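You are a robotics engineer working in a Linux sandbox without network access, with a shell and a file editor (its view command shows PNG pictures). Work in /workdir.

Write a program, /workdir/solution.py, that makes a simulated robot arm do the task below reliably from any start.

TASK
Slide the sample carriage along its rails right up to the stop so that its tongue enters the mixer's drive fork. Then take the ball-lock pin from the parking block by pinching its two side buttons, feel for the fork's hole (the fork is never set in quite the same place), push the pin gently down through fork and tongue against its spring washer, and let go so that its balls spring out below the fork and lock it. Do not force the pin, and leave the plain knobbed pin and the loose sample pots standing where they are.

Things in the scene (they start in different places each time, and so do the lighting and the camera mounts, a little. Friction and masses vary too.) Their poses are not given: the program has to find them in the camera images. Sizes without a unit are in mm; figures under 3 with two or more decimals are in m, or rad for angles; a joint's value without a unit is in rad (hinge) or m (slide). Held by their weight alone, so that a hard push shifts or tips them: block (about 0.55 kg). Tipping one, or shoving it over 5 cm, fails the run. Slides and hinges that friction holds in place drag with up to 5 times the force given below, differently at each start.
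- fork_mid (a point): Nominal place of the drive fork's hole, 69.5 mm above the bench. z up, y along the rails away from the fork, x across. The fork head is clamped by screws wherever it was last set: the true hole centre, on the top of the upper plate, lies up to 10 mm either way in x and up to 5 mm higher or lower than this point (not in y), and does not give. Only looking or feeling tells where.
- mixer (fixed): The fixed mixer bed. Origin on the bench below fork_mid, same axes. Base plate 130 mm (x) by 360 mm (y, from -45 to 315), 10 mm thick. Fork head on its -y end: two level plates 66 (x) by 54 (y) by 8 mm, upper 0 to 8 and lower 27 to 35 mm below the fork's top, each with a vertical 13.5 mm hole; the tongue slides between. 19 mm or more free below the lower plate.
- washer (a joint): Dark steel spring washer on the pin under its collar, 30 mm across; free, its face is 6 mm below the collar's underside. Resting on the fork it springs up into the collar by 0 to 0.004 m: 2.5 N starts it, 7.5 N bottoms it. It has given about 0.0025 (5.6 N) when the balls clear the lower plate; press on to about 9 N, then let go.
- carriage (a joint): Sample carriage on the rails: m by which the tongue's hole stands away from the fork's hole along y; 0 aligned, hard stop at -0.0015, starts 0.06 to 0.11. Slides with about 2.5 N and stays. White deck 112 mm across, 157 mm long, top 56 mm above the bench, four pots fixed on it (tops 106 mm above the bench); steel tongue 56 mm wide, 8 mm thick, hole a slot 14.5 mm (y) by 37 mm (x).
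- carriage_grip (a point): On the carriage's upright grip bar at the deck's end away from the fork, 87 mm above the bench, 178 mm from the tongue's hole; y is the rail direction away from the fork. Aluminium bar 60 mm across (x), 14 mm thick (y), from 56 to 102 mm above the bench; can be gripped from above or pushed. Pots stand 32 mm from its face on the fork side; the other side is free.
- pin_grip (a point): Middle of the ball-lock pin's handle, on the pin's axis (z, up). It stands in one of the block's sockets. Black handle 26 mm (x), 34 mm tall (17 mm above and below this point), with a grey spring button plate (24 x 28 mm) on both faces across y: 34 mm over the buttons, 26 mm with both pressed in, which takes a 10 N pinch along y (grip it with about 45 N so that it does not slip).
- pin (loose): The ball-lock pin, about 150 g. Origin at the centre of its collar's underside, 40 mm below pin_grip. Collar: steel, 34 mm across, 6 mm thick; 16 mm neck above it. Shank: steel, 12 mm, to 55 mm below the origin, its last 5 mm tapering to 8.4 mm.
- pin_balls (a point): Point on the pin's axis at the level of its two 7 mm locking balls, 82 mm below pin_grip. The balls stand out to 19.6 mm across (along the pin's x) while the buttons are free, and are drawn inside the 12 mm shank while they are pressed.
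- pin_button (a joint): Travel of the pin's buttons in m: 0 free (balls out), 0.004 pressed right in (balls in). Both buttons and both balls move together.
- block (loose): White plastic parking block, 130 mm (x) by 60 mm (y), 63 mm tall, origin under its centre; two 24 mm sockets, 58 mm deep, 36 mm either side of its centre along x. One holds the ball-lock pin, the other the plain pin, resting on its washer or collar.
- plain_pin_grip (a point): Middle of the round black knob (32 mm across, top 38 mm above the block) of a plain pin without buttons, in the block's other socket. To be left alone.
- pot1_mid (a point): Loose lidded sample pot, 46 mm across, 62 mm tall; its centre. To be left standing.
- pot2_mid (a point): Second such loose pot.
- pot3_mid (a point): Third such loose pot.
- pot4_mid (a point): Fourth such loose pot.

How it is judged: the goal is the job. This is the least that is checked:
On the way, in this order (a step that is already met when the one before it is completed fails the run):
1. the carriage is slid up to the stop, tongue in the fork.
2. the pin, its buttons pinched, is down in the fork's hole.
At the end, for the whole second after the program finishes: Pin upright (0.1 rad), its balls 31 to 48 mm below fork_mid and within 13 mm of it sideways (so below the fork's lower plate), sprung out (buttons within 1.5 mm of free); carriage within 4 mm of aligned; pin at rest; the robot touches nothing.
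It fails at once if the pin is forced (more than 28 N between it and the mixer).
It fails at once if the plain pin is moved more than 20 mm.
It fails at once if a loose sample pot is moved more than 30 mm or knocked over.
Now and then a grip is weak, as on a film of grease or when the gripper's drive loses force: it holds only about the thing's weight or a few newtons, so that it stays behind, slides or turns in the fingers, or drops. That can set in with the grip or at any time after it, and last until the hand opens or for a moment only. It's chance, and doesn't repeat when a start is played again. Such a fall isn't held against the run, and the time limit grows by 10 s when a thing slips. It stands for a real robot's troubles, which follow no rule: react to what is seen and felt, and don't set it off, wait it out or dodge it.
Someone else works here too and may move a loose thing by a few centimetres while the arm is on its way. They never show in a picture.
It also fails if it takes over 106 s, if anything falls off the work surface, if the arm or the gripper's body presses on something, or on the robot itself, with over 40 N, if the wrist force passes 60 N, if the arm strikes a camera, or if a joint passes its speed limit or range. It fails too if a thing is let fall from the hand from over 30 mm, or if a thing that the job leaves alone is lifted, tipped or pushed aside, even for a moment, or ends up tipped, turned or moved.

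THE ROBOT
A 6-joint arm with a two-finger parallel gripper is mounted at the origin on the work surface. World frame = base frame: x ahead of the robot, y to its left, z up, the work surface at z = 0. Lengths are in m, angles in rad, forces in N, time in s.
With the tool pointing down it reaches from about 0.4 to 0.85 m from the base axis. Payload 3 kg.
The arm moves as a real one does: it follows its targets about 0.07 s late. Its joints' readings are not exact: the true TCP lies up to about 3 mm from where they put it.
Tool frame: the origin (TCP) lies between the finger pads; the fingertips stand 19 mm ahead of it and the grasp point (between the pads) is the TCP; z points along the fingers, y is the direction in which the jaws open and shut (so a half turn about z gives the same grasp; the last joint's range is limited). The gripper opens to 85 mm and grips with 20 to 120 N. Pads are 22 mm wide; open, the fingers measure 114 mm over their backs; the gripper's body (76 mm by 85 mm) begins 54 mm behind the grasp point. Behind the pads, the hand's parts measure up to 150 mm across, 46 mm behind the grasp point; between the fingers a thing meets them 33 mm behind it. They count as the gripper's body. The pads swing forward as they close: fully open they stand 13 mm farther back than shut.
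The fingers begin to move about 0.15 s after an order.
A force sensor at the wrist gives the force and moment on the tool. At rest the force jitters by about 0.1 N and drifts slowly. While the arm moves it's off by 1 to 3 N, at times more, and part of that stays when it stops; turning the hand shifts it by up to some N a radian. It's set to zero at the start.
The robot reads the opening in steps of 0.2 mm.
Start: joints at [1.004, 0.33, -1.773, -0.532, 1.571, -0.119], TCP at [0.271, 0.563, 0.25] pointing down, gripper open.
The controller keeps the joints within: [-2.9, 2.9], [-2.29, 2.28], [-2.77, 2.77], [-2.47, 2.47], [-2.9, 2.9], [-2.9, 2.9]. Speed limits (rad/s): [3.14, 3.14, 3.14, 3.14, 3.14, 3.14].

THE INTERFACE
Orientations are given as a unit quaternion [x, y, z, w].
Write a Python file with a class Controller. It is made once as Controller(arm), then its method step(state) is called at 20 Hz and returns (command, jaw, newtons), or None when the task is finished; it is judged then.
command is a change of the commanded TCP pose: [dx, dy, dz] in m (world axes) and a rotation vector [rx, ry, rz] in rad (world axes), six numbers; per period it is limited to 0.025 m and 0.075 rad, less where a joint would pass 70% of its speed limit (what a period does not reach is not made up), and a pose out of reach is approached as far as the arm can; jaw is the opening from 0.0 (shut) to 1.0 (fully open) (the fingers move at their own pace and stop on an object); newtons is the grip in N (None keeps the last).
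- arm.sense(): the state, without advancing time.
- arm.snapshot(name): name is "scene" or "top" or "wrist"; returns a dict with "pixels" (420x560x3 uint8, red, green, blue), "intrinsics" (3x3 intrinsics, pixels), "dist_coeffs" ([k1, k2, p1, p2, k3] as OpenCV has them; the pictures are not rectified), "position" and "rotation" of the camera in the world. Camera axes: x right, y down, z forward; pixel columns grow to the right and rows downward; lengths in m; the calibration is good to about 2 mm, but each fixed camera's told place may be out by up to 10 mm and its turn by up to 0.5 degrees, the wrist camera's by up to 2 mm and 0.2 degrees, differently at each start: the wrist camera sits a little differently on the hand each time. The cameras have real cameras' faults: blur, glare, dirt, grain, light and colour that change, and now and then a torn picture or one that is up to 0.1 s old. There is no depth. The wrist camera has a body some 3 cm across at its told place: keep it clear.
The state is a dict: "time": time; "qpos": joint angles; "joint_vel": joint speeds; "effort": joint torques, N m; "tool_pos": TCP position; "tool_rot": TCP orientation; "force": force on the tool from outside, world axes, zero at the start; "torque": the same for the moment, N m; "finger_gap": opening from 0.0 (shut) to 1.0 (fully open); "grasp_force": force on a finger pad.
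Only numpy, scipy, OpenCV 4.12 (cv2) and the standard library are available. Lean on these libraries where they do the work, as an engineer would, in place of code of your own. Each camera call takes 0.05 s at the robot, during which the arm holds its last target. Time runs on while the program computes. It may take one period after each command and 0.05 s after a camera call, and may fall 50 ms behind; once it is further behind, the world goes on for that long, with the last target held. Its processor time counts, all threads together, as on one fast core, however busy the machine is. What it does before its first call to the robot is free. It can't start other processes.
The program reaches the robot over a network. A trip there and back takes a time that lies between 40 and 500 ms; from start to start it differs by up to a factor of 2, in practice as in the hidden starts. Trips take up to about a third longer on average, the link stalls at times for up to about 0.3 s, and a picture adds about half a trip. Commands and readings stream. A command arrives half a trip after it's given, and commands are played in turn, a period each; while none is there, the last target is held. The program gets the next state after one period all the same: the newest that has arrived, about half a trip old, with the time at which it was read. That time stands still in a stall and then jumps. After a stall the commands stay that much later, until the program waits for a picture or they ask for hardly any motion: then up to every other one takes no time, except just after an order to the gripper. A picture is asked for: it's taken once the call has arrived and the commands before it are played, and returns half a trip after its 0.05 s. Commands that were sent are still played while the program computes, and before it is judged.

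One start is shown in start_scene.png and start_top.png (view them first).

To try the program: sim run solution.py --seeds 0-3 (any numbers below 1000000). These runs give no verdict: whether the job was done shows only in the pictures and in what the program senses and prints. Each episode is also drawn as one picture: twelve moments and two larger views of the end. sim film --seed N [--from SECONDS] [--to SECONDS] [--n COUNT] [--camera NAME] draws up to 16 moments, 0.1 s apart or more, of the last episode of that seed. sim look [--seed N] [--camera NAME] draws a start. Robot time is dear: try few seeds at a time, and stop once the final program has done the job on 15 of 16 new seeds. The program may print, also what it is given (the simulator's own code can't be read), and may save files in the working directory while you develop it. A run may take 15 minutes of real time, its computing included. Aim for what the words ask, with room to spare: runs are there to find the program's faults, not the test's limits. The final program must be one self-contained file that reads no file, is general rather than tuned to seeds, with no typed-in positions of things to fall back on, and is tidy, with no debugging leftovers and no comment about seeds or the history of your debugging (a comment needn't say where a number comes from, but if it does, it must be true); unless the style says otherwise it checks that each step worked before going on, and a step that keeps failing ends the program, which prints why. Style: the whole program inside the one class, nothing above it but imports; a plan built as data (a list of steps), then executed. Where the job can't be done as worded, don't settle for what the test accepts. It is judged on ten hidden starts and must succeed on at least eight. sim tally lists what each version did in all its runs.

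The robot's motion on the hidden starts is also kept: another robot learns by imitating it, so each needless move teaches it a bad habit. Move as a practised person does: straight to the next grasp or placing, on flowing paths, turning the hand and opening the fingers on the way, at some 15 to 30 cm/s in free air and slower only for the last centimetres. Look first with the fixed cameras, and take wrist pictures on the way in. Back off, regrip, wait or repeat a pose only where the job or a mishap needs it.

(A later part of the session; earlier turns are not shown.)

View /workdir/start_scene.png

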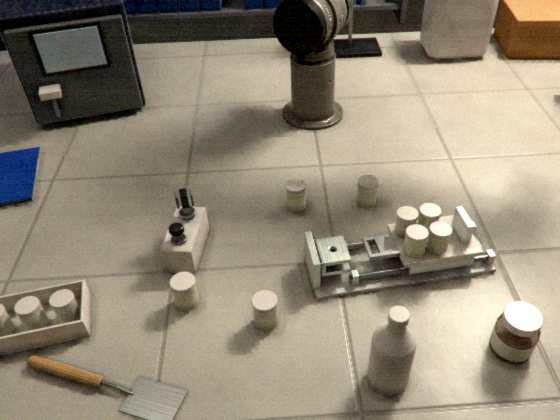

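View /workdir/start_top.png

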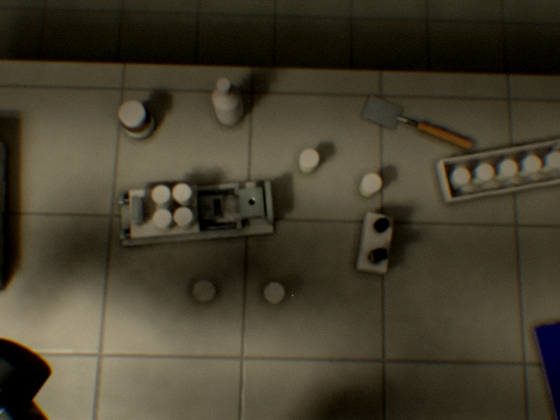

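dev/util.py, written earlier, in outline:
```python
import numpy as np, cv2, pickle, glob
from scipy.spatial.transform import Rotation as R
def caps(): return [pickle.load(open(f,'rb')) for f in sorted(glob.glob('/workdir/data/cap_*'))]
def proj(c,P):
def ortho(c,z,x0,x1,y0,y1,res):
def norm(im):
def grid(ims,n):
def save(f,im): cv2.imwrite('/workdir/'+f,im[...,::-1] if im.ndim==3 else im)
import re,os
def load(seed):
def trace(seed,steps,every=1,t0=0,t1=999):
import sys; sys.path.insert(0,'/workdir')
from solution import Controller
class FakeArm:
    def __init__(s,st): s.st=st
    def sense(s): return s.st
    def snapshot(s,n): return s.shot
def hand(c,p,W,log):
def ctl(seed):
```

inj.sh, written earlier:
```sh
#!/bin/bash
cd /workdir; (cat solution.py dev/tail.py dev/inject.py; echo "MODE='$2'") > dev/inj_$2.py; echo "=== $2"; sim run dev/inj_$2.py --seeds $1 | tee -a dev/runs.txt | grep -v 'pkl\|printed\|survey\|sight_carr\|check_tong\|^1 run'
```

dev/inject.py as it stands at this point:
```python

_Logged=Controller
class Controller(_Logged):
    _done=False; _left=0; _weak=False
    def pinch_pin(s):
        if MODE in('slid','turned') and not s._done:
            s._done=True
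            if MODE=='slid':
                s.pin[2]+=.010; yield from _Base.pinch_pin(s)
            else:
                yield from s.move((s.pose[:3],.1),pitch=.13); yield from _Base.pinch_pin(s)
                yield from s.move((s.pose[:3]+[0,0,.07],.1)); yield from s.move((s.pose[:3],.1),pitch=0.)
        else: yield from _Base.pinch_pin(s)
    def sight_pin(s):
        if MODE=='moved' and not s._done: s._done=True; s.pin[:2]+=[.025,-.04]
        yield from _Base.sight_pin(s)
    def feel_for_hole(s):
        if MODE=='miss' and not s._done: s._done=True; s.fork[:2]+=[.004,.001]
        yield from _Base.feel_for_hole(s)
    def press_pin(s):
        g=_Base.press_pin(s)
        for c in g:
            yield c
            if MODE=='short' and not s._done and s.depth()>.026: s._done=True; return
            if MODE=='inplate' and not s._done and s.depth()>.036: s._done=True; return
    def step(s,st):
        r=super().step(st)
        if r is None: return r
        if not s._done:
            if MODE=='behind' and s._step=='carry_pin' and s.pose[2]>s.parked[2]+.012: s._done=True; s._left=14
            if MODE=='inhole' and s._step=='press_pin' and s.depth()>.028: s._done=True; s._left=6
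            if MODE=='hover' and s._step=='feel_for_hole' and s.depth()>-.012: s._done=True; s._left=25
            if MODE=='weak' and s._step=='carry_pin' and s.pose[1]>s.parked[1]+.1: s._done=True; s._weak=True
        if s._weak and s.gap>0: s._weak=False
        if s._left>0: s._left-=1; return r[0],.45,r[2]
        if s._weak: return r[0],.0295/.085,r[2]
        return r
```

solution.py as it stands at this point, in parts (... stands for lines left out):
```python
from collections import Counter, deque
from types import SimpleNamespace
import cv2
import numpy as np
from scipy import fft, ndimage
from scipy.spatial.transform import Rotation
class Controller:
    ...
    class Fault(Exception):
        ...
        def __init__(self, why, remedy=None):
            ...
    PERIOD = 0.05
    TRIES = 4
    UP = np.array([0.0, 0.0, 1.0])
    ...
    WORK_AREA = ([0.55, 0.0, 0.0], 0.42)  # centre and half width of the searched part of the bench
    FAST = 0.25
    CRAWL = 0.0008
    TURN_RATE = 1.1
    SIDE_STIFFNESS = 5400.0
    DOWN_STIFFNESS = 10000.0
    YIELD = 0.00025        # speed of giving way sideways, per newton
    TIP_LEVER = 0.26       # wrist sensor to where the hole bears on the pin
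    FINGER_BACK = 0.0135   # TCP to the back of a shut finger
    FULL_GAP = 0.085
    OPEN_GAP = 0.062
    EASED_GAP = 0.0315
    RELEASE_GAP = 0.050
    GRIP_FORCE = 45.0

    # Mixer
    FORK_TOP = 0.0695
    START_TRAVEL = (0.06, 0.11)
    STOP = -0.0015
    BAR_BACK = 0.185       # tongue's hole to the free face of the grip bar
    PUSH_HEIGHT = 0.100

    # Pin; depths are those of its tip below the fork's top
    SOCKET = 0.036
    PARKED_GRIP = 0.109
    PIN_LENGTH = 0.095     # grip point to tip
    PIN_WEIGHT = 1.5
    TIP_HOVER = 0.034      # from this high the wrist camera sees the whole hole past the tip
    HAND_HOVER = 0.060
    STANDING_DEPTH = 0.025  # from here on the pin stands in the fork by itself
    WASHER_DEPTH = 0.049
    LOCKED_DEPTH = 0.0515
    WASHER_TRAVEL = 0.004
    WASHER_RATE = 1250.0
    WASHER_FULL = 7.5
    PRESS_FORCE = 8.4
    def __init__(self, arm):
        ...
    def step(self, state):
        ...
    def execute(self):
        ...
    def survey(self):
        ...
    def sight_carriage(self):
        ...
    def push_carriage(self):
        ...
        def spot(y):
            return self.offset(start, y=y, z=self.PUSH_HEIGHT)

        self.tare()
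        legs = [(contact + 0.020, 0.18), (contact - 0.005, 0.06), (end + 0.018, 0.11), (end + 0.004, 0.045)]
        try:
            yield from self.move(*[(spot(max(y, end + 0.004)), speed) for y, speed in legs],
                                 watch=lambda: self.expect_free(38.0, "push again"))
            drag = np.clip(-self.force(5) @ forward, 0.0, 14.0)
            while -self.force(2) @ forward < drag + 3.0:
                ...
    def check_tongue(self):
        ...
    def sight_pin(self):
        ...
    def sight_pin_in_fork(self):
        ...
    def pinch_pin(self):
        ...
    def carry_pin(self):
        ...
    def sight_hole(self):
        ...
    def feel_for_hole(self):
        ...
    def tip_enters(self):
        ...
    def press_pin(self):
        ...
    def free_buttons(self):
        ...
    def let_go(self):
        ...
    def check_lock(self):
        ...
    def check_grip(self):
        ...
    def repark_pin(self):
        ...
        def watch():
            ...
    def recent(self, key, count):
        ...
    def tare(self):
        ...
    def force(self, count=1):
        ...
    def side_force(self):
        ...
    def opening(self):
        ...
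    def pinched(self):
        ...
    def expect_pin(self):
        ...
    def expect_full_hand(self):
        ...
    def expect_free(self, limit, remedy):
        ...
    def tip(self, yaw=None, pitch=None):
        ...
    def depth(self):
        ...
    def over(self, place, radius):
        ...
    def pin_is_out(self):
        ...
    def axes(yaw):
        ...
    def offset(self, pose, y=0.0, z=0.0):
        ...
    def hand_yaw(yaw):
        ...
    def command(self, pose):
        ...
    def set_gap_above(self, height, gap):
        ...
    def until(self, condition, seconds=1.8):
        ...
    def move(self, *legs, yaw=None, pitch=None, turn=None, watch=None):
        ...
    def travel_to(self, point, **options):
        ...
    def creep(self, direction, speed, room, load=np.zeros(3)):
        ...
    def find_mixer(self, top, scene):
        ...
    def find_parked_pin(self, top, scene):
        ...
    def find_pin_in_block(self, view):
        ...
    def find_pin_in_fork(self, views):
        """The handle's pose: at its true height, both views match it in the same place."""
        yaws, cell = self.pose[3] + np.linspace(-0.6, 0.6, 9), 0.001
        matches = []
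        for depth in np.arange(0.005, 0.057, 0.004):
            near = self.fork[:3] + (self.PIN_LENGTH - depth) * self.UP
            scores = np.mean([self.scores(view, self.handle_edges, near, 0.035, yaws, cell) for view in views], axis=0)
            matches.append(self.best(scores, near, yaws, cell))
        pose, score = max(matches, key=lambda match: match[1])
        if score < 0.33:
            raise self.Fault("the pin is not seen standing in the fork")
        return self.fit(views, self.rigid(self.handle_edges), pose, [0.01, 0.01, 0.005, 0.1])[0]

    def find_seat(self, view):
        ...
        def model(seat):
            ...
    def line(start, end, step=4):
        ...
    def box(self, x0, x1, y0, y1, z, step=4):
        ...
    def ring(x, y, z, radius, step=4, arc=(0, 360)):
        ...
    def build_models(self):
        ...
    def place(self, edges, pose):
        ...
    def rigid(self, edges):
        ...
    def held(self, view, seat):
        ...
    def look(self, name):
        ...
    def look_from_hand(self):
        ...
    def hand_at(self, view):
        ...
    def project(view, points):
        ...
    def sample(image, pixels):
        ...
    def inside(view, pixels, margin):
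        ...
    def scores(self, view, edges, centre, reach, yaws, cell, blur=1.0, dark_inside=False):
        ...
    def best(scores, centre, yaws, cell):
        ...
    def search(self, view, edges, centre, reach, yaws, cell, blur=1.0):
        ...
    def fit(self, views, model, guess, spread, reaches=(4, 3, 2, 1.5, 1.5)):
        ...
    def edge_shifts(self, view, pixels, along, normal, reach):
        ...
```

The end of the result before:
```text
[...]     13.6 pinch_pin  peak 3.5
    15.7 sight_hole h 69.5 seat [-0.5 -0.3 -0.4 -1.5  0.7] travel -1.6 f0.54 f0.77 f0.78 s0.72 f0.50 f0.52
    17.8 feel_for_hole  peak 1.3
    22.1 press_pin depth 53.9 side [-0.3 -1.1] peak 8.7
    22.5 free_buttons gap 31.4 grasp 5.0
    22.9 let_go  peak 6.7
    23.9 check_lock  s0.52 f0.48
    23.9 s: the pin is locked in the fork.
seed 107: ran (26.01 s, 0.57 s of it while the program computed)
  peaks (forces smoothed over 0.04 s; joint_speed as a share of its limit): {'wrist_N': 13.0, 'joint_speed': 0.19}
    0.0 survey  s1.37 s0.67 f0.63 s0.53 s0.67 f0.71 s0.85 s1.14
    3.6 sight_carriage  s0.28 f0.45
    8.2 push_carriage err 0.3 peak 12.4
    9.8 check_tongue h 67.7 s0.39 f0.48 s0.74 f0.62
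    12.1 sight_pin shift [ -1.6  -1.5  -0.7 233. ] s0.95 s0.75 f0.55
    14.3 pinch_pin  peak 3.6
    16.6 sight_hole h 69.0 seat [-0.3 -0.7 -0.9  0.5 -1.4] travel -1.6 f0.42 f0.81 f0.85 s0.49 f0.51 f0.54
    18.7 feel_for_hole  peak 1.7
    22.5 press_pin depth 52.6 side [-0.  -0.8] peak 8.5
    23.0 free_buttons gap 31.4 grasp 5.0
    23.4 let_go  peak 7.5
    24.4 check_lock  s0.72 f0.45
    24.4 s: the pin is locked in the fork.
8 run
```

```bash
cd /workdir/dev; python3 -c "
from util import *
log,_,_=load(101)
t=np.array([l[0]['time'] for l in log]); P=np.array([l[0]['tool_pos'] for l in log]); k=np.r_[True,np.diff(t)>.01]; t=t[k];P=P[k]
v=np.linalg.norm(np.gradient(P,t,axis=0),axis=1)
im=np.full((760,1500,3),255,np.uint8)
cv2.polylines(im,[np.c_[t*58+20,300-v*1000].astype(np.int32)],False,(0,0,255),2)
for s in range(26): cv2.putText(im,str(s),(s*58+15,320),0,.4,0)
for y in (0,.1,.2): cv2.line(im,(0,int(300-y*1000)),(1500,int(300-y*1000)),(190,190,190))
cv2.polylines(im,[np.c_[P[:,1]*1500+560,850-P[:,2]*1800].astype(np.int32)],False,(255,0,0),2)
save('m2.png',im)"; cd ..; sim film --seed 101 --from 3 --to 25 --n 16
```

View /workdir/m2.png

```text
picture: /workdir/pics/part_0_101.png
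```

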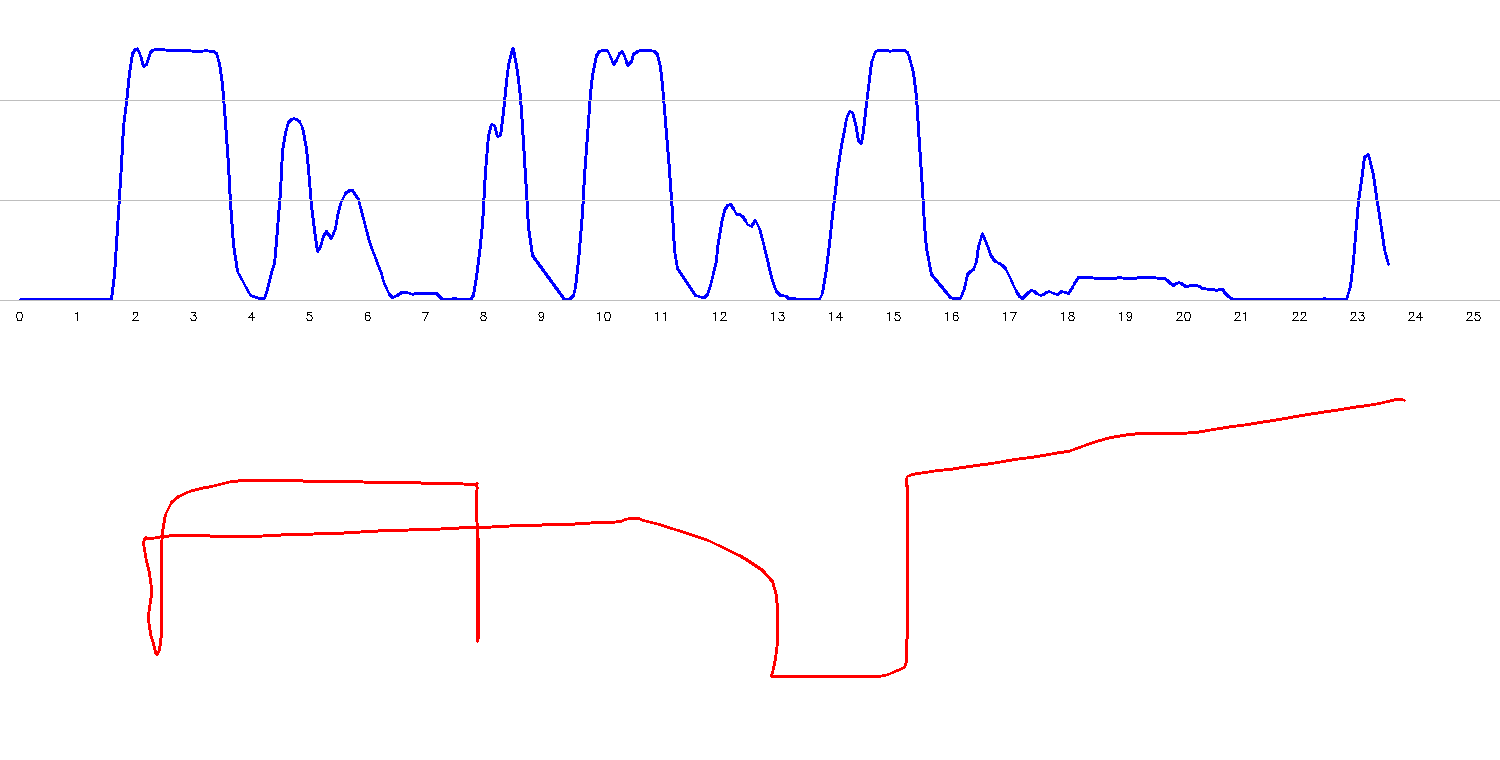

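```bash
cd /workdir; python3 - <<'E'
s=open('solution.py').read()
def rep(a,b):
    global s
    assert a in s,a
    s=s.replace(a,b)
rep('''            drag = np.clip(-self.force(5) @ forward, 0.0, 14.0)
''','''            # A short, repeated push gives no reading of the rails' drag.
            drag = np.clip(-self.force(5) @ forward, 0.0, self.MAX_DRAG) if self.travel > 0.03 else self.MAX_DRAG
''')
rep("    PUSH_HEIGHT = 0.100\n","    PUSH_HEIGHT = 0.100\n    MAX_DRAG = 14.0\n")
open('solution.py','w').write(s)
E
sed -n 1,480p solution.py; awk 'length>120' solution.py; wc -l solution.py
```

View /workdir/pics/part_0_101.png

```text
from collections import Counter, deque
from types import SimpleNamespace

import cv2
import numpy as np
from scipy import fft, ndimage
from scipy.spatial.transform import Rotation


class Controller:
    """Slides the carriage into the drive fork and locks it there with the ball-lock pin.

    The job is a list of steps. Each step is a generator of motion commands that checks its own
    result and raises Fault if it is wrong; the fault names a remedy, which is a list of steps too.
    Things are found by matching models of their edges to the pictures.

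    A thing's pose is [x, y, z, yaw]. The hand's is [x, y, z, yaw, pitch], pointing down at pitch 0.
    Units are m, rad, N and s, except that edge models are written in mm.
    """

    class Fault(Exception):
        """A step did not work. Without a remedy it is simply tried again."""

        def __init__(self, why, remedy=None):
            super().__init__(why)
            self.remedy = remedy

    PERIOD = 0.05
    TRIES = 4
    UP = np.array([0.0, 0.0, 1.0])

    # Arm and hand
    WORK_AREA = ([0.55, 0.0, 0.0], 0.42)  # centre and half width of the searched part of the bench
    FAST = 0.25
    CRAWL = 0.0008
    TURN_RATE = 1.1
    SIDE_STIFFNESS = 5400.0
    DOWN_STIFFNESS = 10000.0
    YIELD = 0.00025        # speed of giving way sideways, per newton
    TIP_LEVER = 0.26       # wrist sensor to where the hole bears on the pin
    FINGER_BACK = 0.0135   # TCP to the back of a shut finger
    FULL_GAP = 0.085
    OPEN_GAP = 0.062
    EASED_GAP = 0.0315
    RELEASE_GAP = 0.050
    GRIP_FORCE = 45.0

    # Mixer
    FORK_TOP = 0.0695
    START_TRAVEL = (0.06, 0.11)
    STOP = -0.0015
    BAR_BACK = 0.185       # tongue's hole to the free face of the grip bar
    PUSH_HEIGHT = 0.100
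    MAX_DRAG = 14.0

    # Pin; depths are those of its tip below the fork's top
    SOCKET = 0.036
    PARKED_GRIP = 0.109
    PIN_LENGTH = 0.095     # grip point to tip
    PIN_WEIGHT = 1.5
    TIP_HOVER = 0.034      # from this high the wrist camera sees the whole hole past the tip
    HAND_HOVER = 0.060
    STANDING_DEPTH = 0.025  # from here on the pin stands in the fork by itself
    WASHER_DEPTH = 0.049
    LOCKED_DEPTH = 0.0515
    WASHER_TRAVEL = 0.004
    WASHER_RATE = 1250.0
    WASHER_FULL = 7.5
    PRESS_FORCE = 8.4

    def __init__(self, arm):
        self.arm = arm
        self.build_models()
        # (step, condition under which it is needed)
        self.plan = [
            (self.survey, None),
            (self.sight_carriage, None),
            (self.push_carriage, None),
            (self.check_tongue, None),
            (self.sight_pin, lambda: not self.pin_at_fork),
            (self.sight_pin_in_fork, lambda: self.pin_at_fork),
            (self.pinch_pin, None),
            (self.carry_pin, self.pin_is_out),
            (self.sight_hole, self.pin_is_out),
            (self.feel_for_hole, self.pin_is_out),
            (self.press_pin, None),
            (self.free_buttons, None),
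            (self.let_go, None),
            (self.check_lock, None),
        ]
        # remedy: (extra steps, step of the plan to go on from)
        self.remedies = {
            "push again": ([], self.sight_carriage),
            "check grip": ([self.check_grip], self.carry_pin),
            "regrip": ([self.let_go], self.sight_pin),
            "repark": ([self.repark_pin, self.let_go], self.sight_pin),
            "repark and push": ([self.repark_pin, self.let_go], self.sight_carriage),
            "back out": ([], self.carry_pin),
        }
        self.state = arm.sense()
        self.history = deque([self.state], maxlen=10)
        self.rot = Rotation.from_quat(self.state["tool_rot"])
        heading = self.rot.apply([1.0, 0.0, 0.0])
        self.pose = np.r_[self.state["tool_pos"], np.arctan2(heading[1], heading[0]), 0.0]
        self.last_change = np.zeros(5)
        self.gap = self.FULL_GAP
        self.pin_at_fork = False
        self.seat = np.zeros(5)  # the pin in the hand: x, y, z, roll, pitch
        self.failures = Counter()
        self.script = self.execute()

    def step(self, state):
        self.state = state
        self.history.append(state)
        command = next(self.script, None)
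        if command is None:
            return None
        return command, self.gap / self.FULL_GAP, self.GRIP_FORCE

    def execute(self):
        order = [action for action, _ in self.plan]
        todo = deque(self.plan)
        while todo:
            action, needed = todo.popleft()
            if needed and not needed():
                continue
            try:
                yield from action()
            except self.Fault as fault:
                name = action.__name__
                self.failures[name] += 1
                print(f"{self.state['time']:.1f} s, {name}: {fault}")
                if self.failures[name] >= self.TRIES:
                    print(f"Giving up: {name} failed {self.TRIES} times.")
                    return
                if fault.remedy is None:
                    todo.appendleft((action, needed))
                else:
                    extra, resume = self.remedies[fault.remedy]
                    todo = deque([(step, None) for step in extra] + self.plan[order.index(resume):])
        print(f"{self.state['time']:.1f} s: the pin is locked in the fork.")

    # ------------------------------------------------------------------ steps

    def survey(self):
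        """Finds the carriage and the pin with the fixed cameras, and notes the wrist camera's mount."""
        top, scene, wrist = (self.look(name) for name in ("top", "scene", "wrist"))
        tool = Rotation.from_quat(self.state["tool_rot"]).as_matrix()
        self.mount = (tool.T @ wrist.rot, tool.T @ (wrist.pos - self.state["tool_pos"]))
        (seen_top, travel_top), (seen_scene, travel_scene) = self.find_mixer(top, scene)
        self.carriage = (seen_top + seen_scene) / 2
        self.pin = self.find_parked_pin(top, scene)
        self.pin_from_carriage = self.pin[:2] - seen_top[:2]
        # In doubt the shorter travel is the safe one: the push then slows down early.
        agree = abs(travel_top - travel_scene) < 0.006
        travel = (travel_top + travel_scene) / 2 if agree else min(travel_top, travel_scene)
        self.travel = np.clip(travel, *self.START_TRAVEL)
        yield from ()

    def sight_carriage(self):
        """Shuts the fingers on the way to the grip bar and takes a close look at the carriage."""
        above = self.offset(self.carriage, y=self.BAR_BACK + 0.028, z=0.205)
        yield from self.travel_to(above, yaw=self.hand_yaw(self.carriage[3]), pitch=0.0,
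                                  watch=lambda: self.set_gap_above(0.17, 0.0))
        view = yield from self.look_from_hand()
        yaws = self.carriage[3] + np.linspace(-0.06, 0.06, 5)
        pose, _ = self.search(view, self.carriage_edges, self.carriage, 0.03, yaws, 0.002)
        pose, support = self.fit([view], self.rigid(self.carriage_edges), pose, [0.01, 0.01, 0.003, 0.02])
        if support < 0.25:
            raise self.Fault("the carriage is not clear in the wrist picture")
        if self.pin_from_carriage is not None:  # takes the top camera's error out of the pin's place
            self.pin[:2], self.pin_from_carriage = pose[:2] + self.pin_from_carriage, None
        self.carriage = pose

    def push_carriage(self):
        """Pushes the bar with the back of a finger, briskly at first, until the stop is felt."""
        start = self.carriage.copy()
        forward = -self.axes(start[3])[1]
        contact = self.BAR_BACK + self.FINGER_BACK
        end = contact - self.travel + self.STOP

        def spot(y):
            return self.offset(start, y=y, z=self.PUSH_HEIGHT)

        self.tare()
        legs = [(contact + 0.020, 0.18), (contact - 0.005, 0.06), (end + 0.018, 0.11), (end + 0.004, 0.045)]
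        try:
            yield from self.move(*[(spot(max(y, end + 0.004)), speed) for y, speed in legs],
                                 watch=lambda: self.expect_free(38.0, "push again"))
            # A short, repeated push gives no reading of the rails' drag.
            drag = np.clip(-self.force(5) @ forward, 0.0, self.MAX_DRAG) if self.travel > 0.03 else self.MAX_DRAG
            while -self.force(2) @ forward < drag + 3.0:
                if (self.pose[:3] - spot(end)) @ forward > 0.055:
                    raise self.Fault("no stop felt at the end of the rails", "push again")
                yield from self.creep(forward, 0.007, 0.0013 + drag / self.SIDE_STIFFNESS, self.force(2))
        finally:
            moved = max(0.0, (self.state["tool_pos"] - spot(contact)) @ forward)
            self.carriage[:3] += forward * moved
            self.travel = max(0.0, self.travel - moved)

    def check_tongue(self):
        """On the way to the pin, sees that the tongue is in the fork and gets a first sight of the hole."""
        rail = self.axes(self.carriage[3])[1]
        legs = [(self.offset(self.carriage, y=0.105, z=0.185), self.FAST)]
        if self.pose[2] < 0.15:
            back = self.pose[:3] + 0.012 * rail
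            legs = [(back, 0.05), (back + 0.060 * self.UP, 0.2)] + legs
        yield from self.move(*legs, yaw=self.hand_yaw(self.carriage[3]),
                             watch=lambda: self.set_gap_above(0.135, self.OPEN_GAP))
        view = yield from self.look_from_hand()
        yaws = self.carriage[3] + np.linspace(-0.03, 0.03, 3)
        carriage, _ = self.search(view, self.deck_edges, self.carriage, 0.012, yaws, 0.001)
        carriage, deck_support = self.fit([view], self.rigid(self.deck_edges), carriage, [0.01, 0.01, 0.003, 0.02])
        near = self.offset(carriage, z=self.FORK_TOP)
        fork, _ = self.search(view, self.fork_edges, near, 0.02, [carriage[3]], 0.0007, blur=1.5)
        fork, rim_support = self.fit([view], self.rigid(self.rim_edges), fork, [0.01, 0.01, 1e-5, 1e-5])
        if min(deck_support, rim_support) < 0.22:
            raise self.Fault("the fork is not clear in the wrist picture")
        # With the carriage at the stop, the line of sight meets the hole at a height the fork can have.
        ray = fork[:3] - view.pos
        fork[:3] += ray * ((carriage - fork)[:3] @ rail - self.STOP) / (ray @ rail)
        self.carriage, self.fork, self.fork_view = carriage, fork, view
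        if abs(fork[2] - carriage[2] - self.FORK_TOP) > 0.009:
            raise self.Fault("the tongue is not in the fork", "push again")

    def sight_pin(self):
        """Looks at the handle in the block on the way down to it, and follows it if it has been moved."""
        self.gap = self.OPEN_GAP
        self.pin[2] = self.carriage[2] + self.PARKED_GRIP
        # Short of the pin and above it the fingers do not hide it; after a failure, further off still.
        stand_off = np.array([-0.025, 0.0, 0.065]) + np.array([-0.025, 0.0, 0.020]) * self.failures["sight_pin"]
        for _ in range(3):
            yaw = self.hand_yaw(self.pin[3])
            yield from self.travel_to(self.pin[:3] + stand_off @ self.axes(yaw), yaw=yaw, pitch=0.0)
            view = yield from self.look_from_hand()
            expected, self.pin = self.pin, self.find_pin_in_block(view)
            if np.linalg.norm(self.pin[:2] - expected[:2]) < 0.025:
                self.parked = self.pin.copy()
                return
        raise self.Fault("the pin does not stay in one place")

    def sight_pin_in_fork(self):
        """Finds, from two sides, a pin that was left standing in the hole at some depth."""
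        self.gap = self.OPEN_GAP
        views = []
        for y in (0.05, 0.0):
            above = self.offset(self.fork, y=y, z=self.PIN_LENGTH + self.HAND_HOVER - 0.015)
            yield from self.travel_to(above, yaw=self.hand_yaw(self.fork[3]), pitch=0.0)
            views.append((yield from self.look_from_hand()))
        self.pin = self.find_pin_in_fork(views)

    def pinch_pin(self):
        """Comes down round the handle and presses both buttons in."""
        yaw = self.hand_yaw(self.pin[3])
        grip = self.pin[:3] - self.seat[1] * self.axes(yaw)[1]
        self.tare()
        yield from self.move((grip + 0.040 * self.UP, 0.10), (grip + 0.012 * self.UP, 0.10), (grip, 0.05),
                             yaw=yaw, turn=(0, 1), watch=lambda: self.expect_free(9.0, "regrip"))
        self.tare()
        self.zero_force[2] -= self.PIN_WEIGHT
        self.gap = 0.0
        if not (yield from self.until(lambda: self.pinched() and self.state["grasp_force"] > 0.6 * self.GRIP_FORCE)):
            raise self.Fault("the buttons are not pressed in", "regrip")
        self.seat = np.r_[self.axes(yaw) @ (self.pin[:3] - self.state["tool_pos"]), 0.0, 0.0]

    def carry_pin(self):
        """Draws the pin straight up and takes it to just above the fork's hole."""
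        here = self.pose[:3]
        yaw = self.hand_yaw(self.fork[3])
        above = self.fork[:3] + self.TIP_HOVER * self.UP - self.tip(yaw)
        clear = np.r_[here[:2], max(here[2], above[2], self.carriage[2] + 0.112 - self.tip()[2])]
        if np.linalg.norm(above[:2] - here[:2]) < 0.03:
            clear[2] = above[2]
        yield from self.move((here + 0.3 * (clear - here), 0.12), (clear, 0.2), (above, self.FAST),
                             yaw=yaw, turn=(2, 3), watch=self.expect_pin)

    def sight_hole(self):
        """Measures the pin's tip and the hole in one picture, so that the camera's errors cancel."""
        view = yield from self.look_from_hand()
        self.expect_pin()
        both = [self.fork_view, view]
        deck, _ = self.fit(both, self.rigid(self.deck_edges), self.carriage, [0.01, 0.01, 0.005, 0.02])
        self.seat[2] += deck[2] - self.carriage[2]
        self.carriage = deck
        self.seat = self.find_seat(view)
        lean = self.pose[4] + self.seat[4]
        if abs(lean) > 0.025 or self.pose[2] + self.tip()[2] - self.fork[2] < self.TIP_HOVER - 0.008:
            pitch = -self.seat[4]
            above = self.fork[:3] + self.TIP_HOVER * self.UP - self.tip(pitch=pitch)
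            yield from self.move((above, 0.08), pitch=pitch, watch=self.expect_pin)
            raise self.Fault("the pin has slid or turned in the fingers")
        fork, _ = self.search(view, self.fork_edges, self.fork, 0.008, [self.fork[3]], 0.0007, blur=1.5)
        fork, _ = self.fit(both, self.rigid(self.rim_edges), fork, [0.01, 0.01, 0.005, 1e-5])
        fork, support = self.fit([view], self.rigid(self.hole_edges), fork, [0.01, 0.01, 1e-5, 1e-5], (2, 1.5))
        if support < 0.25 or abs(fork[2] - deck[2] - self.FORK_TOP) > 0.008:
            raise self.Fault("the hole is not clear in the wrist picture")
        if (deck - fork)[:3] @ self.axes(deck[3])[1] > 0.002:
            raise self.Fault("the tongue stands short of the hole", "repark and push")
        self.fork = fork

    def feel_for_hole(self):
        """Lowers the tip into the hole. If a second look has not cured a miss, tries a ring of places round it."""
        # At the stop, the tongue's slot covers a little of the hole on the carriage's side.
        aim = self.offset(self.fork, y=-0.0005) - self.tip()
        yield from self.move((aim + 0.018 * self.UP, 0.07), (aim + 0.0015 * self.UP, 0.035), watch=self.expect_pin)
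        self.tare()
        if (yield from self.tip_enters()):
            return
        if self.failures["feel_for_hole"] and self.depth() > -0.003:
            for bearing in self.fork[3] + np.radians([180, 120, 60, 0, 300, 240]):
                spot = aim + 0.004 * self.axes(bearing)[0]
                yield from self.move((np.r_[self.pose[:2], aim[2] + 0.007], 0.03))
                yield from self.until(lambda: self.depth() < -0.003)
                yield from self.move((spot + 0.007 * self.UP, 0.02), (spot + 0.0015 * self.UP, 0.015))
                if (yield from self.tip_enters()):
                    return
        raise self.Fault("the tip does not find the hole", "back out")

    def tip_enters(self):
        """Lowers the tip until it is in the hole (True) or rests on the plate (False)."""
        while self.force()[2] < 4.0:
            if self.depth() > 0.002:
                return True
            self.expect_pin()
            yield from self.creep(-self.UP, 0.010, 0.0024, self.side_force())
        return False

    def press_pin(self):
        """Pushes the pin home, giving way sideways, and never leads by more than the washer can take up."""
        while (force := self.force(2)[2]) < self.PRESS_FORCE:
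            self.expect_pin()
            if self.depth() > self.WASHER_DEPTH + self.WASHER_TRAVEL + 0.005:
                raise self.Fault("the pin slides up in the fingers", "regrip")
            spring = np.clip((self.WASHER_FULL - force) / self.WASHER_RATE, 0.0, self.WASHER_TRAVEL)
            room = spring - 0.0003 + max(force, 0.0) / self.DOWN_STIFFNESS
            if force < 2.5:
                room += np.interp(self.depth(), [0.030, 0.038, self.WASHER_DEPTH], [0.004, 0.0015, 0.0])
            yield from self.creep(-self.UP, 0.022, room, self.side_force())
        if self.pin_is_out():
            raise self.Fault("the pin jams in the hole", "back out")

    def free_buttons(self):
        """Eases the fingers open. The buttons follow them only if the balls are out below the fork."""
        self.gap = self.EASED_GAP
        yield from self.until(lambda: self.opening() > self.EASED_GAP - 0.0015)
        yield from self.command(self.pose)
        if self.state["grasp_force"] < 1.5:
            raise self.Fault("the buttons stay in", "regrip")

    def let_go(self):
        """Opens the fingers clear of the buttons."""
        self.pin_at_fork = self.over(self.fork, 0.05)
        if not self.pin_at_fork:
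            self.pin = self.parked.copy()
        self.gap = max(self.gap, self.RELEASE_GAP)
        if not (yield from self.until(lambda: self.opening() > 0.038)):
            raise self.Fault("the fingers do not open")

    def check_lock(self):
        """Draws the hand clear and sees that the pin stays down."""
        locked = self.fork[:3] + (self.PIN_LENGTH - self.LOCKED_DEPTH) * self.UP
        yield from self.move((np.r_[self.pose[:2], locked[2] + self.HAND_HOVER], 0.15))
        view = yield from self.look_from_hand()
        yaws = self.pose[3] + np.linspace(-0.2, 0.2, 5)
        pin, score = self.search(view, self.handle_edges, locked, 0.06, yaws, 0.001)
        if score < 0.35:
            raise self.Fault("the pin is not seen standing in the fork")
        pin, _ = self.fit([view], self.rigid(self.handle_edges), pin, [0.01, 0.01, 1e-4, 0.1])
        if np.linalg.norm(pin[:2] - locked[:2]) > 0.005:
            raise self.Fault("the pin does not sit right down on the fork", "regrip")

    # ------------------------------------------------------------------ remedies

    def check_grip(self):
        """Comes to a halt and tells a lost pin from a weakly held one."""
        change = self.last_change
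        for share in (0.8, 0.6, 0.4, 0.2):
            yield from self.command(self.pose + share * change)
        halted = self.state["time"]
        yield from self.until(lambda: self.state["time"] > halted + 0.6)
        if self.pinched():
            return
        self.expect_full_hand()
        in_socket = self.over(self.parked, 0.01) and self.pose[2] < self.parked[2] + 0.025
        raise self.Fault("the grip is too weak", "repark" if self.pin_is_out() and not in_socket else "regrip")

    def repark_pin(self):
        """Puts the pin back in its socket, where it can be let go and gripped afresh."""
        def watch():
            self.expect_full_hand()
            self.expect_free(9.0, "regrip")

        yaw = self.hand_yaw(self.parked[3])
        rest = self.parked[:3] - self.PIN_LENGTH * self.UP - self.tip(yaw)
        self.tare()
        legs = [(np.r_[rest[:2], min(self.pose[2], rest[2] + 0.040)], 0.08)]
        if not self.over(self.parked, 0.01):
            height = max(self.pose[2], rest[2] + 0.095)
            legs = [(np.r_[self.pose[:2], height], 0.08), (np.r_[rest[:2], height], 0.15),
                    (rest + 0.040 * self.UP, 0.08)]
        yield from self.move(*legs, yaw=yaw, turn=(0, min(2, len(legs))), watch=watch)
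        self.tare()
        while self.force(2)[2] < 4.0 and self.state["tool_pos"][2] > rest[2] + 0.002:
            self.expect_full_hand()
            yield from self.creep(-self.UP, 0.02, 0.005)

    # ------------------------------------------------------------------ feeling

    def recent(self, key, count):
        return np.mean([state[key] for state in list(self.history)[-count:]], axis=0)

    def tare(self):
        self.zero_force, self.zero_torque = self.recent("force", 6), self.recent("torque", 6)

    def force(self, count=1):
        return self.recent("force", count) - self.zero_force

    def side_force(self):
        """Sideways force on the shank, from the moment, which is less noisy than the force."""
        return np.cross(self.UP, self.state["torque"] - self.zero_torque) / self.TIP_LEVER

    def opening(self):
        return self.state["finger_gap"] * self.FULL_GAP

    def pinched(self):
        return 0.023 < self.opening() < 0.0275

    def expect_pin(self):
        if not self.pinched():
            raise self.Fault("the buttons are no longer pinched", "check grip")

    def expect_full_hand(self):
        if self.opening() < 0.008:
            raise self.Fault("the hand is empty", "regrip")

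    def expect_free(self, limit, remedy):
        if np.linalg.norm(self.force(2)) > limit:
            raise self.Fault("the hand ran into something", remedy)

    def tip(self, yaw=None, pitch=None):
        """The held pin's tip relative to the TCP, in world axes."""
        hand = Rotation.from_euler("yz", [self.pose[4] if pitch is None else pitch,
                                          self.pose[3] if yaw is None else yaw])
        lean = Rotation.from_rotvec([self.seat[3], self.seat[4], 0.0])
        return hand.apply(self.seat[:3] - lean.apply(self.PIN_LENGTH * self.UP))

    def depth(self):
        return self.fork[2] - self.state["tool_pos"][2] - self.tip()[2]

    def over(self, place, radius):
        return np.linalg.norm(self.pose[:2] - place[:2]) < radius

    def pin_is_out(self):
        return not (self.over(self.fork, 0.02) and self.depth() > self.STANDING_DEPTH)

    # ------------------------------------------------------------------ motion

    @staticmethod
    def axes(yaw):
        """The axes of a frame turned by yaw, as rows."""
        c, s = np.cos(yaw), np.sin(yaw)
        return np.array([[c, s, 0.0], [-s, c, 0.0], [0.0, 0.0, 1.0]])

    def offset(self, pose, y=0.0, z=0.0):
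        return pose[:3] + np.array([0.0, y, z]) @ self.axes(pose[3])

    @staticmethod
    def hand_yaw(yaw):
        """Of the two yaws that give the same grasp, the one with the camera on the far side."""
        return (yaw + np.pi / 2) % np.pi - np.pi / 2

    def command(self, pose):
        rot = Rotation.from_euler("xyz", [np.pi, pose[4], pose[3]])
        turn = (rot * self.rot.inv()).as_rotvec()
        self.last_change = pose - self.pose
        self.pose, self.rot = pose.copy(), rot
        yield np.r_[self.last_change[:3], turn]

    def set_gap_above(self, height, gap):
        if self.pose[2] > height:
        starts = [np.r_[self.seat[0], seat[1], z, 0.0, pitch] for z in np.arange(0.004, -0.024, -0.004) for pitch in turns]
816 solution.py
```

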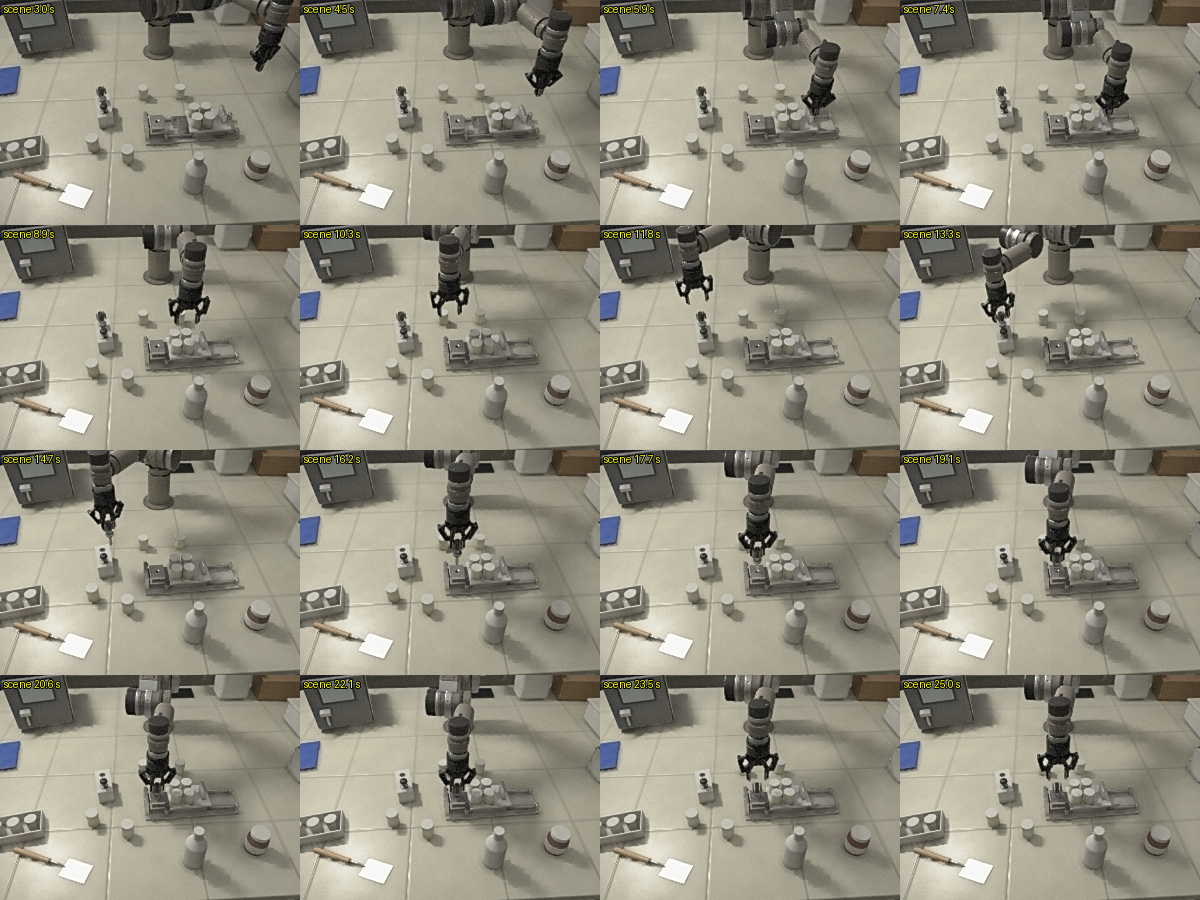

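```bash
cd /workdir; python3 - <<'E'
s=open('solution.py').read()
a='''        starts = [np.r_[self.seat[0], seat[1], z, 0.0, pitch] for z in np.arange(0.004, -0.024, -0.004) for pitch in turns]
'''
assert a in s
s=s.replace(a,'''        starts = [np.r_[self.seat[0], seat[1], z, 0.0, pitch]
                  for z in np.arange(0.004, -0.024, -0.004) for pitch in turns]
''')
open('solution.py','w').write(s)
s=open('dev/inject.py').read()
s=s.replace("        yield from _Base.feel_for_hole(s)","""        if MODE=='miss2': s.fork[:2]+=[.001,-.005]
        if MODE=='rim' and not s._done:
            s._done=True; yield from s.move((s.pose[:3]-[0,0,.022],.05)); raise s.Fault('injected drop','regrip')
        yield from _Base.feel_for_hole(s)""")
open('dev/inject.py','w').write(s)
E
dev/inj.sh 27-28 rim; dev/inj.sh 29 miss2
```

```text
=== rim
seed 27: ran (28.97 s, 0.97 s of it while the program computed)
  peaks (forces smoothed over 0.04 s; joint_speed as a share of its limit): {'wrist_N': 15.15, 'joint_speed': 0.32}
    8.0 push_carriage err -0.7 peak 17.5
    12.0 sight_pin shift [  -1.2   11.9   -1.5 -345.4] s0.98 s0.75 f0.53
    14.2 pinch_pin  peak 2.7
    16.6 sight_hole h 66.4 seat [-1.2 -1.3 -0.6 -1.3 -0.5] travel -1.6 f0.55 f0.42 f0.45 s0.68 f0.67 f0.63
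    17.8 feel_for_hole  peak 1.9
    17.8 s, feel_for_hole: injected drop
    18.2 let_go  peak 0.9
    20.4 sight_pin_in_fork rel [-144.7 -245.5   42.6 -186. ] s0.26 s0.27 s0.27 s0.26 s0.29 s0.30 s0.30 s0.27 s0.25
    20.4 s, sight_pin_in_fork: the pin is not seen standing in the fork
    22.6 sight_pin_in_fork rel [-144.7 -245.5   42.6 -186. ] s0.28 s0.29 s0.29 s0.28 s0.31 s0.32 s0.31 s0.28 s0.26
    22.6 s, sight_pin_in_fork: the pin is not seen standing in the fork
    24.9 sight_pin_in_fork rel [-144.7 -245.5   42.6 -186. ] s0.27 s0.28 s0.28 s0.28 s0.30 s0.31 s0.31 s0.27 s0.26
    24.9 s, sight_pin_in_fork: the pin is not seen standing in the fork
    27.2 sight_pin_in_fork rel [-144.7 -245.5   42.6 -186. ] s0.28 s0.29 s0.28 s0.28 s0.30 s0.31 s0.31 s0.28 s0.26
    27.2 s, sight_pin_in_fork: the pin is not seen standing in the fork
    Giving up: sight_pin_in_fork failed 4 times.
seed 28: ran (28.82 s, 1.03 s of it while the program computed)
  peaks (forces smoothed over 0.04 s; joint_speed as a share of its limit): {'wrist_N': 27.92, 'joint_speed': 0.33}
    7.3 push_carriage err -0.4 peak 13.3
    11.4 sight_pin shift [ -0.6   2.4  -2.3 541.2] s0.88 s0.66 f0.53
    13.8 pinch_pin  peak 3.7
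    16.1 sight_hole h 74.6 seat [-1.3  0.6 -0.2 -0.4 -4.5] travel -1.7 f0.45 f0.40 f0.44 s0.72 f0.56 f0.59
    17.4 feel_for_hole  peak 1.7
    17.4 s, feel_for_hole: injected drop
    17.9 let_go  peak 2.0
    20.0 sight_pin_in_fork rel [   1.7 -294.8   33.9  554.5] s0.24 s0.23 s0.23 s0.25 s0.29 s0.27 s0.27 s0.24 s0.23
    20.0 s, sight_pin_in_fork: the pin is not seen standing in the fork
    22.3 sight_pin_in_fork rel [   1.7 -294.8   33.9  554.5] s0.24 s0.24 s0.24 s0.25 s0.28 s0.28 s0.27 s0.24 s0.24
    22.3 s, sight_pin_in_fork: the pin is not seen standing in the fork
    24.7 sight_pin_in_fork rel [   1.7 -294.8   33.9  554.5] s0.24 s0.24 s0.24 s0.25 s0.28 s0.27 s0.26 s0.23 s0.23
    24.7 s, sight_pin_in_fork: the pin is not seen standing in the fork
    27.0 sight_pin_in_fork rel [   1.7 -294.8   33.9  554.5] s0.24 s0.24 s0.24 s0.26 s0.29 s0.27 s0.27 s0.25 s0.23
    27.0 s, sight_pin_in_fork: the pin is not seen standing in the fork
    Giving up: sight_pin_in_fork failed 4 times.
seed 27 drawn, picture: /workdir/pics/film_60_27.png
seed 28 drawn, picture: /workdir/pics/film_60_28.png
2 run
=== miss2
seed 29: ran (35.24 s, 0.57 s of it while the program computed)
  peaks (forces smoothed over 0.04 s; joint_speed as a share of its limit): {'wrist_N': 22.7, 'joint_speed': 0.25}
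    7.4 push_carriage err 0.2 peak 9.5
    11.6 sight_pin shift [ -3.8   3.1  -0.  215.7] s0.87 s0.73 f0.58
    13.8 pinch_pin  peak 3.5
    16.2 sight_hole h 69.0 seat [-0.8 -0.5 -0.4 -0.4 -2.3] travel -1.6 f0.48 f0.63 f0.65 s0.67 f0.56 f0.70
    18.4 feel_for_hole  peak 1.8
    18.4 s, feel_for_hole: the tip does not find the hole
    19.2 sight_hole h 69.2 seat [-1.  -0.9 -0.4  1.4 -4. ] travel -1.6 f0.49 f0.54 f0.56 s0.69 f0.58 f0.73
    27.4 feel_for_hole  peak 14.5
    31.7 press_pin depth 53.2 side [-1.7  3.5] peak 8.8
    32.1 free_buttons gap 31.4 grasp 5.0
    32.5 let_go  peak 7.3
    33.5 check_lock  s0.54 f0.52
    33.5 s: the pin is locked in the fork.
seed 29 drawn, picture: /workdir/pics/film_61_29.png
```

```bash
cd /workdir/dev; python3 -c "
from util import *
ims=[]
for s in (27,28):
  P=[p for p in load(s)[1] if p['step']=='sight_pin_in_fork'][:2]
  ims+=[norm(cv2.resize(p['pixels'][120:370,200:520],None,fx=2.4,fy=2.4,interpolation=cv2.INTER_CUBIC)) for p in P]
save('m.png',grid(ims,2))"
```

View /workdir/m.png

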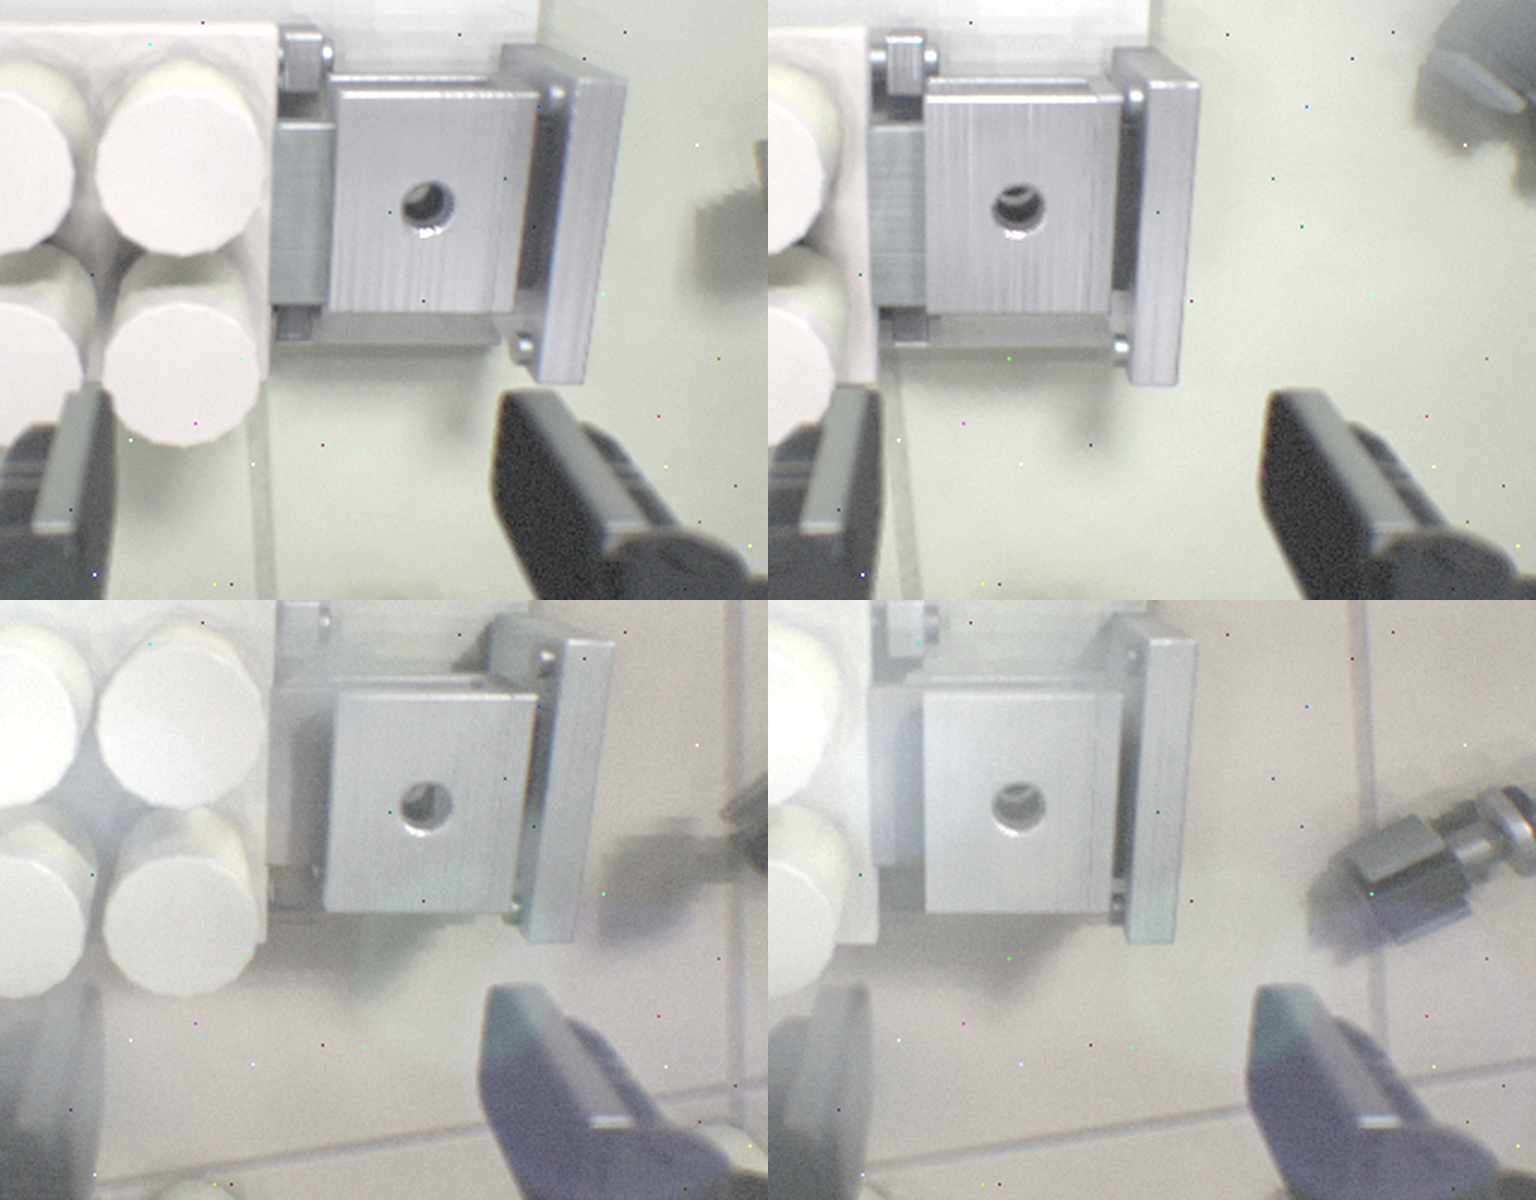

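```bash
cd /workdir; sed -i 's/if score < 0.33:/if score < 0.345:/' solution.py; python3 -m pyflakes solution.py 2>&1 | head -3; sim run solution.py --seeds 5000-5007 | grep -v printed
```

```text
seed 5000: ran (25.13 s, 0.66 s of it while the program computed)
  peaks (forces smoothed over 0.04 s; joint_speed as a share of its limit): {'wrist_N': 26.29, 'joint_speed': 0.39}
    23.5 s: the pin is locked in the fork.
seed 5001: ran (25.79 s, 0.65 s of it while the program computed)
  peaks (forces smoothed over 0.04 s; joint_speed as a share of its limit): {'wrist_N': 23.62, 'joint_speed': 0.18}
    24.2 s: the pin is locked in the fork.
seed 5002: ran (27.24 s, 0.68 s of it while the program computed)
  peaks (forces smoothed over 0.04 s; joint_speed as a share of its limit): {'wrist_N': 25.64, 'joint_speed': 0.25}
    25.5 s: the pin is locked in the fork.
seed 5003: ran (25.82 s, 0.63 s of it while the program computed)
  peaks (forces smoothed over 0.04 s; joint_speed as a share of its limit): {'wrist_N': 17.17, 'joint_speed': 0.26}
    24.1 s: the pin is locked in the fork.
seed 5004: ran (25.3 s, 0.57 s of it while the program computed)
  peaks (forces smoothed over 0.04 s; joint_speed as a share of its limit): {'wrist_N': 25.61, 'joint_speed': 0.28}
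    23.6 s: the pin is locked in the fork.
seed 5005: ran (27.13 s, 0.55 s of it while the program computed)
  peaks (forces smoothed over 0.04 s; joint_speed as a share of its limit): {'wrist_N': 13.63, 'joint_speed': 0.23}
    25.4 s: the pin is locked in the fork.
seed 5006: ran (26.38 s, 0.6 s of it while the program computed)
  peaks (forces smoothed over 0.04 s; joint_speed as a share of its limit): {'wrist_N': 24.01, 'joint_speed': 0.27}
    24.7 s: the pin is locked in the fork.
seed 5007: ran (27.0 s, 0.57 s of it while the program computed)
  peaks (forces smoothed over 0.04 s; joint_speed as a share of its limit): {'wrist_N': 21.09, 'joint_speed': 0.17}
    25.1 s: the pin is locked in the fork.
seed 5000 drawn, picture: /workdir/pics/film_69_5000.png
seed 5001 drawn, picture: /workdir/pics/film_69_5001.png
seed 5002 drawn, picture: /workdir/pics/film_69_5002.png
seed 5003 drawn, picture: /workdir/pics/film_69_5003.png
seed 5004 drawn, picture: /workdir/pics/film_69_5004.png
seed 5005 drawn, picture: /workdir/pics/film_69_5005.png
seed 5006 drawn, picture: /workdir/pics/film_69_5006.png
seed 5007 drawn, picture: /workdir/pics/film_69_5007.png
8 run
```

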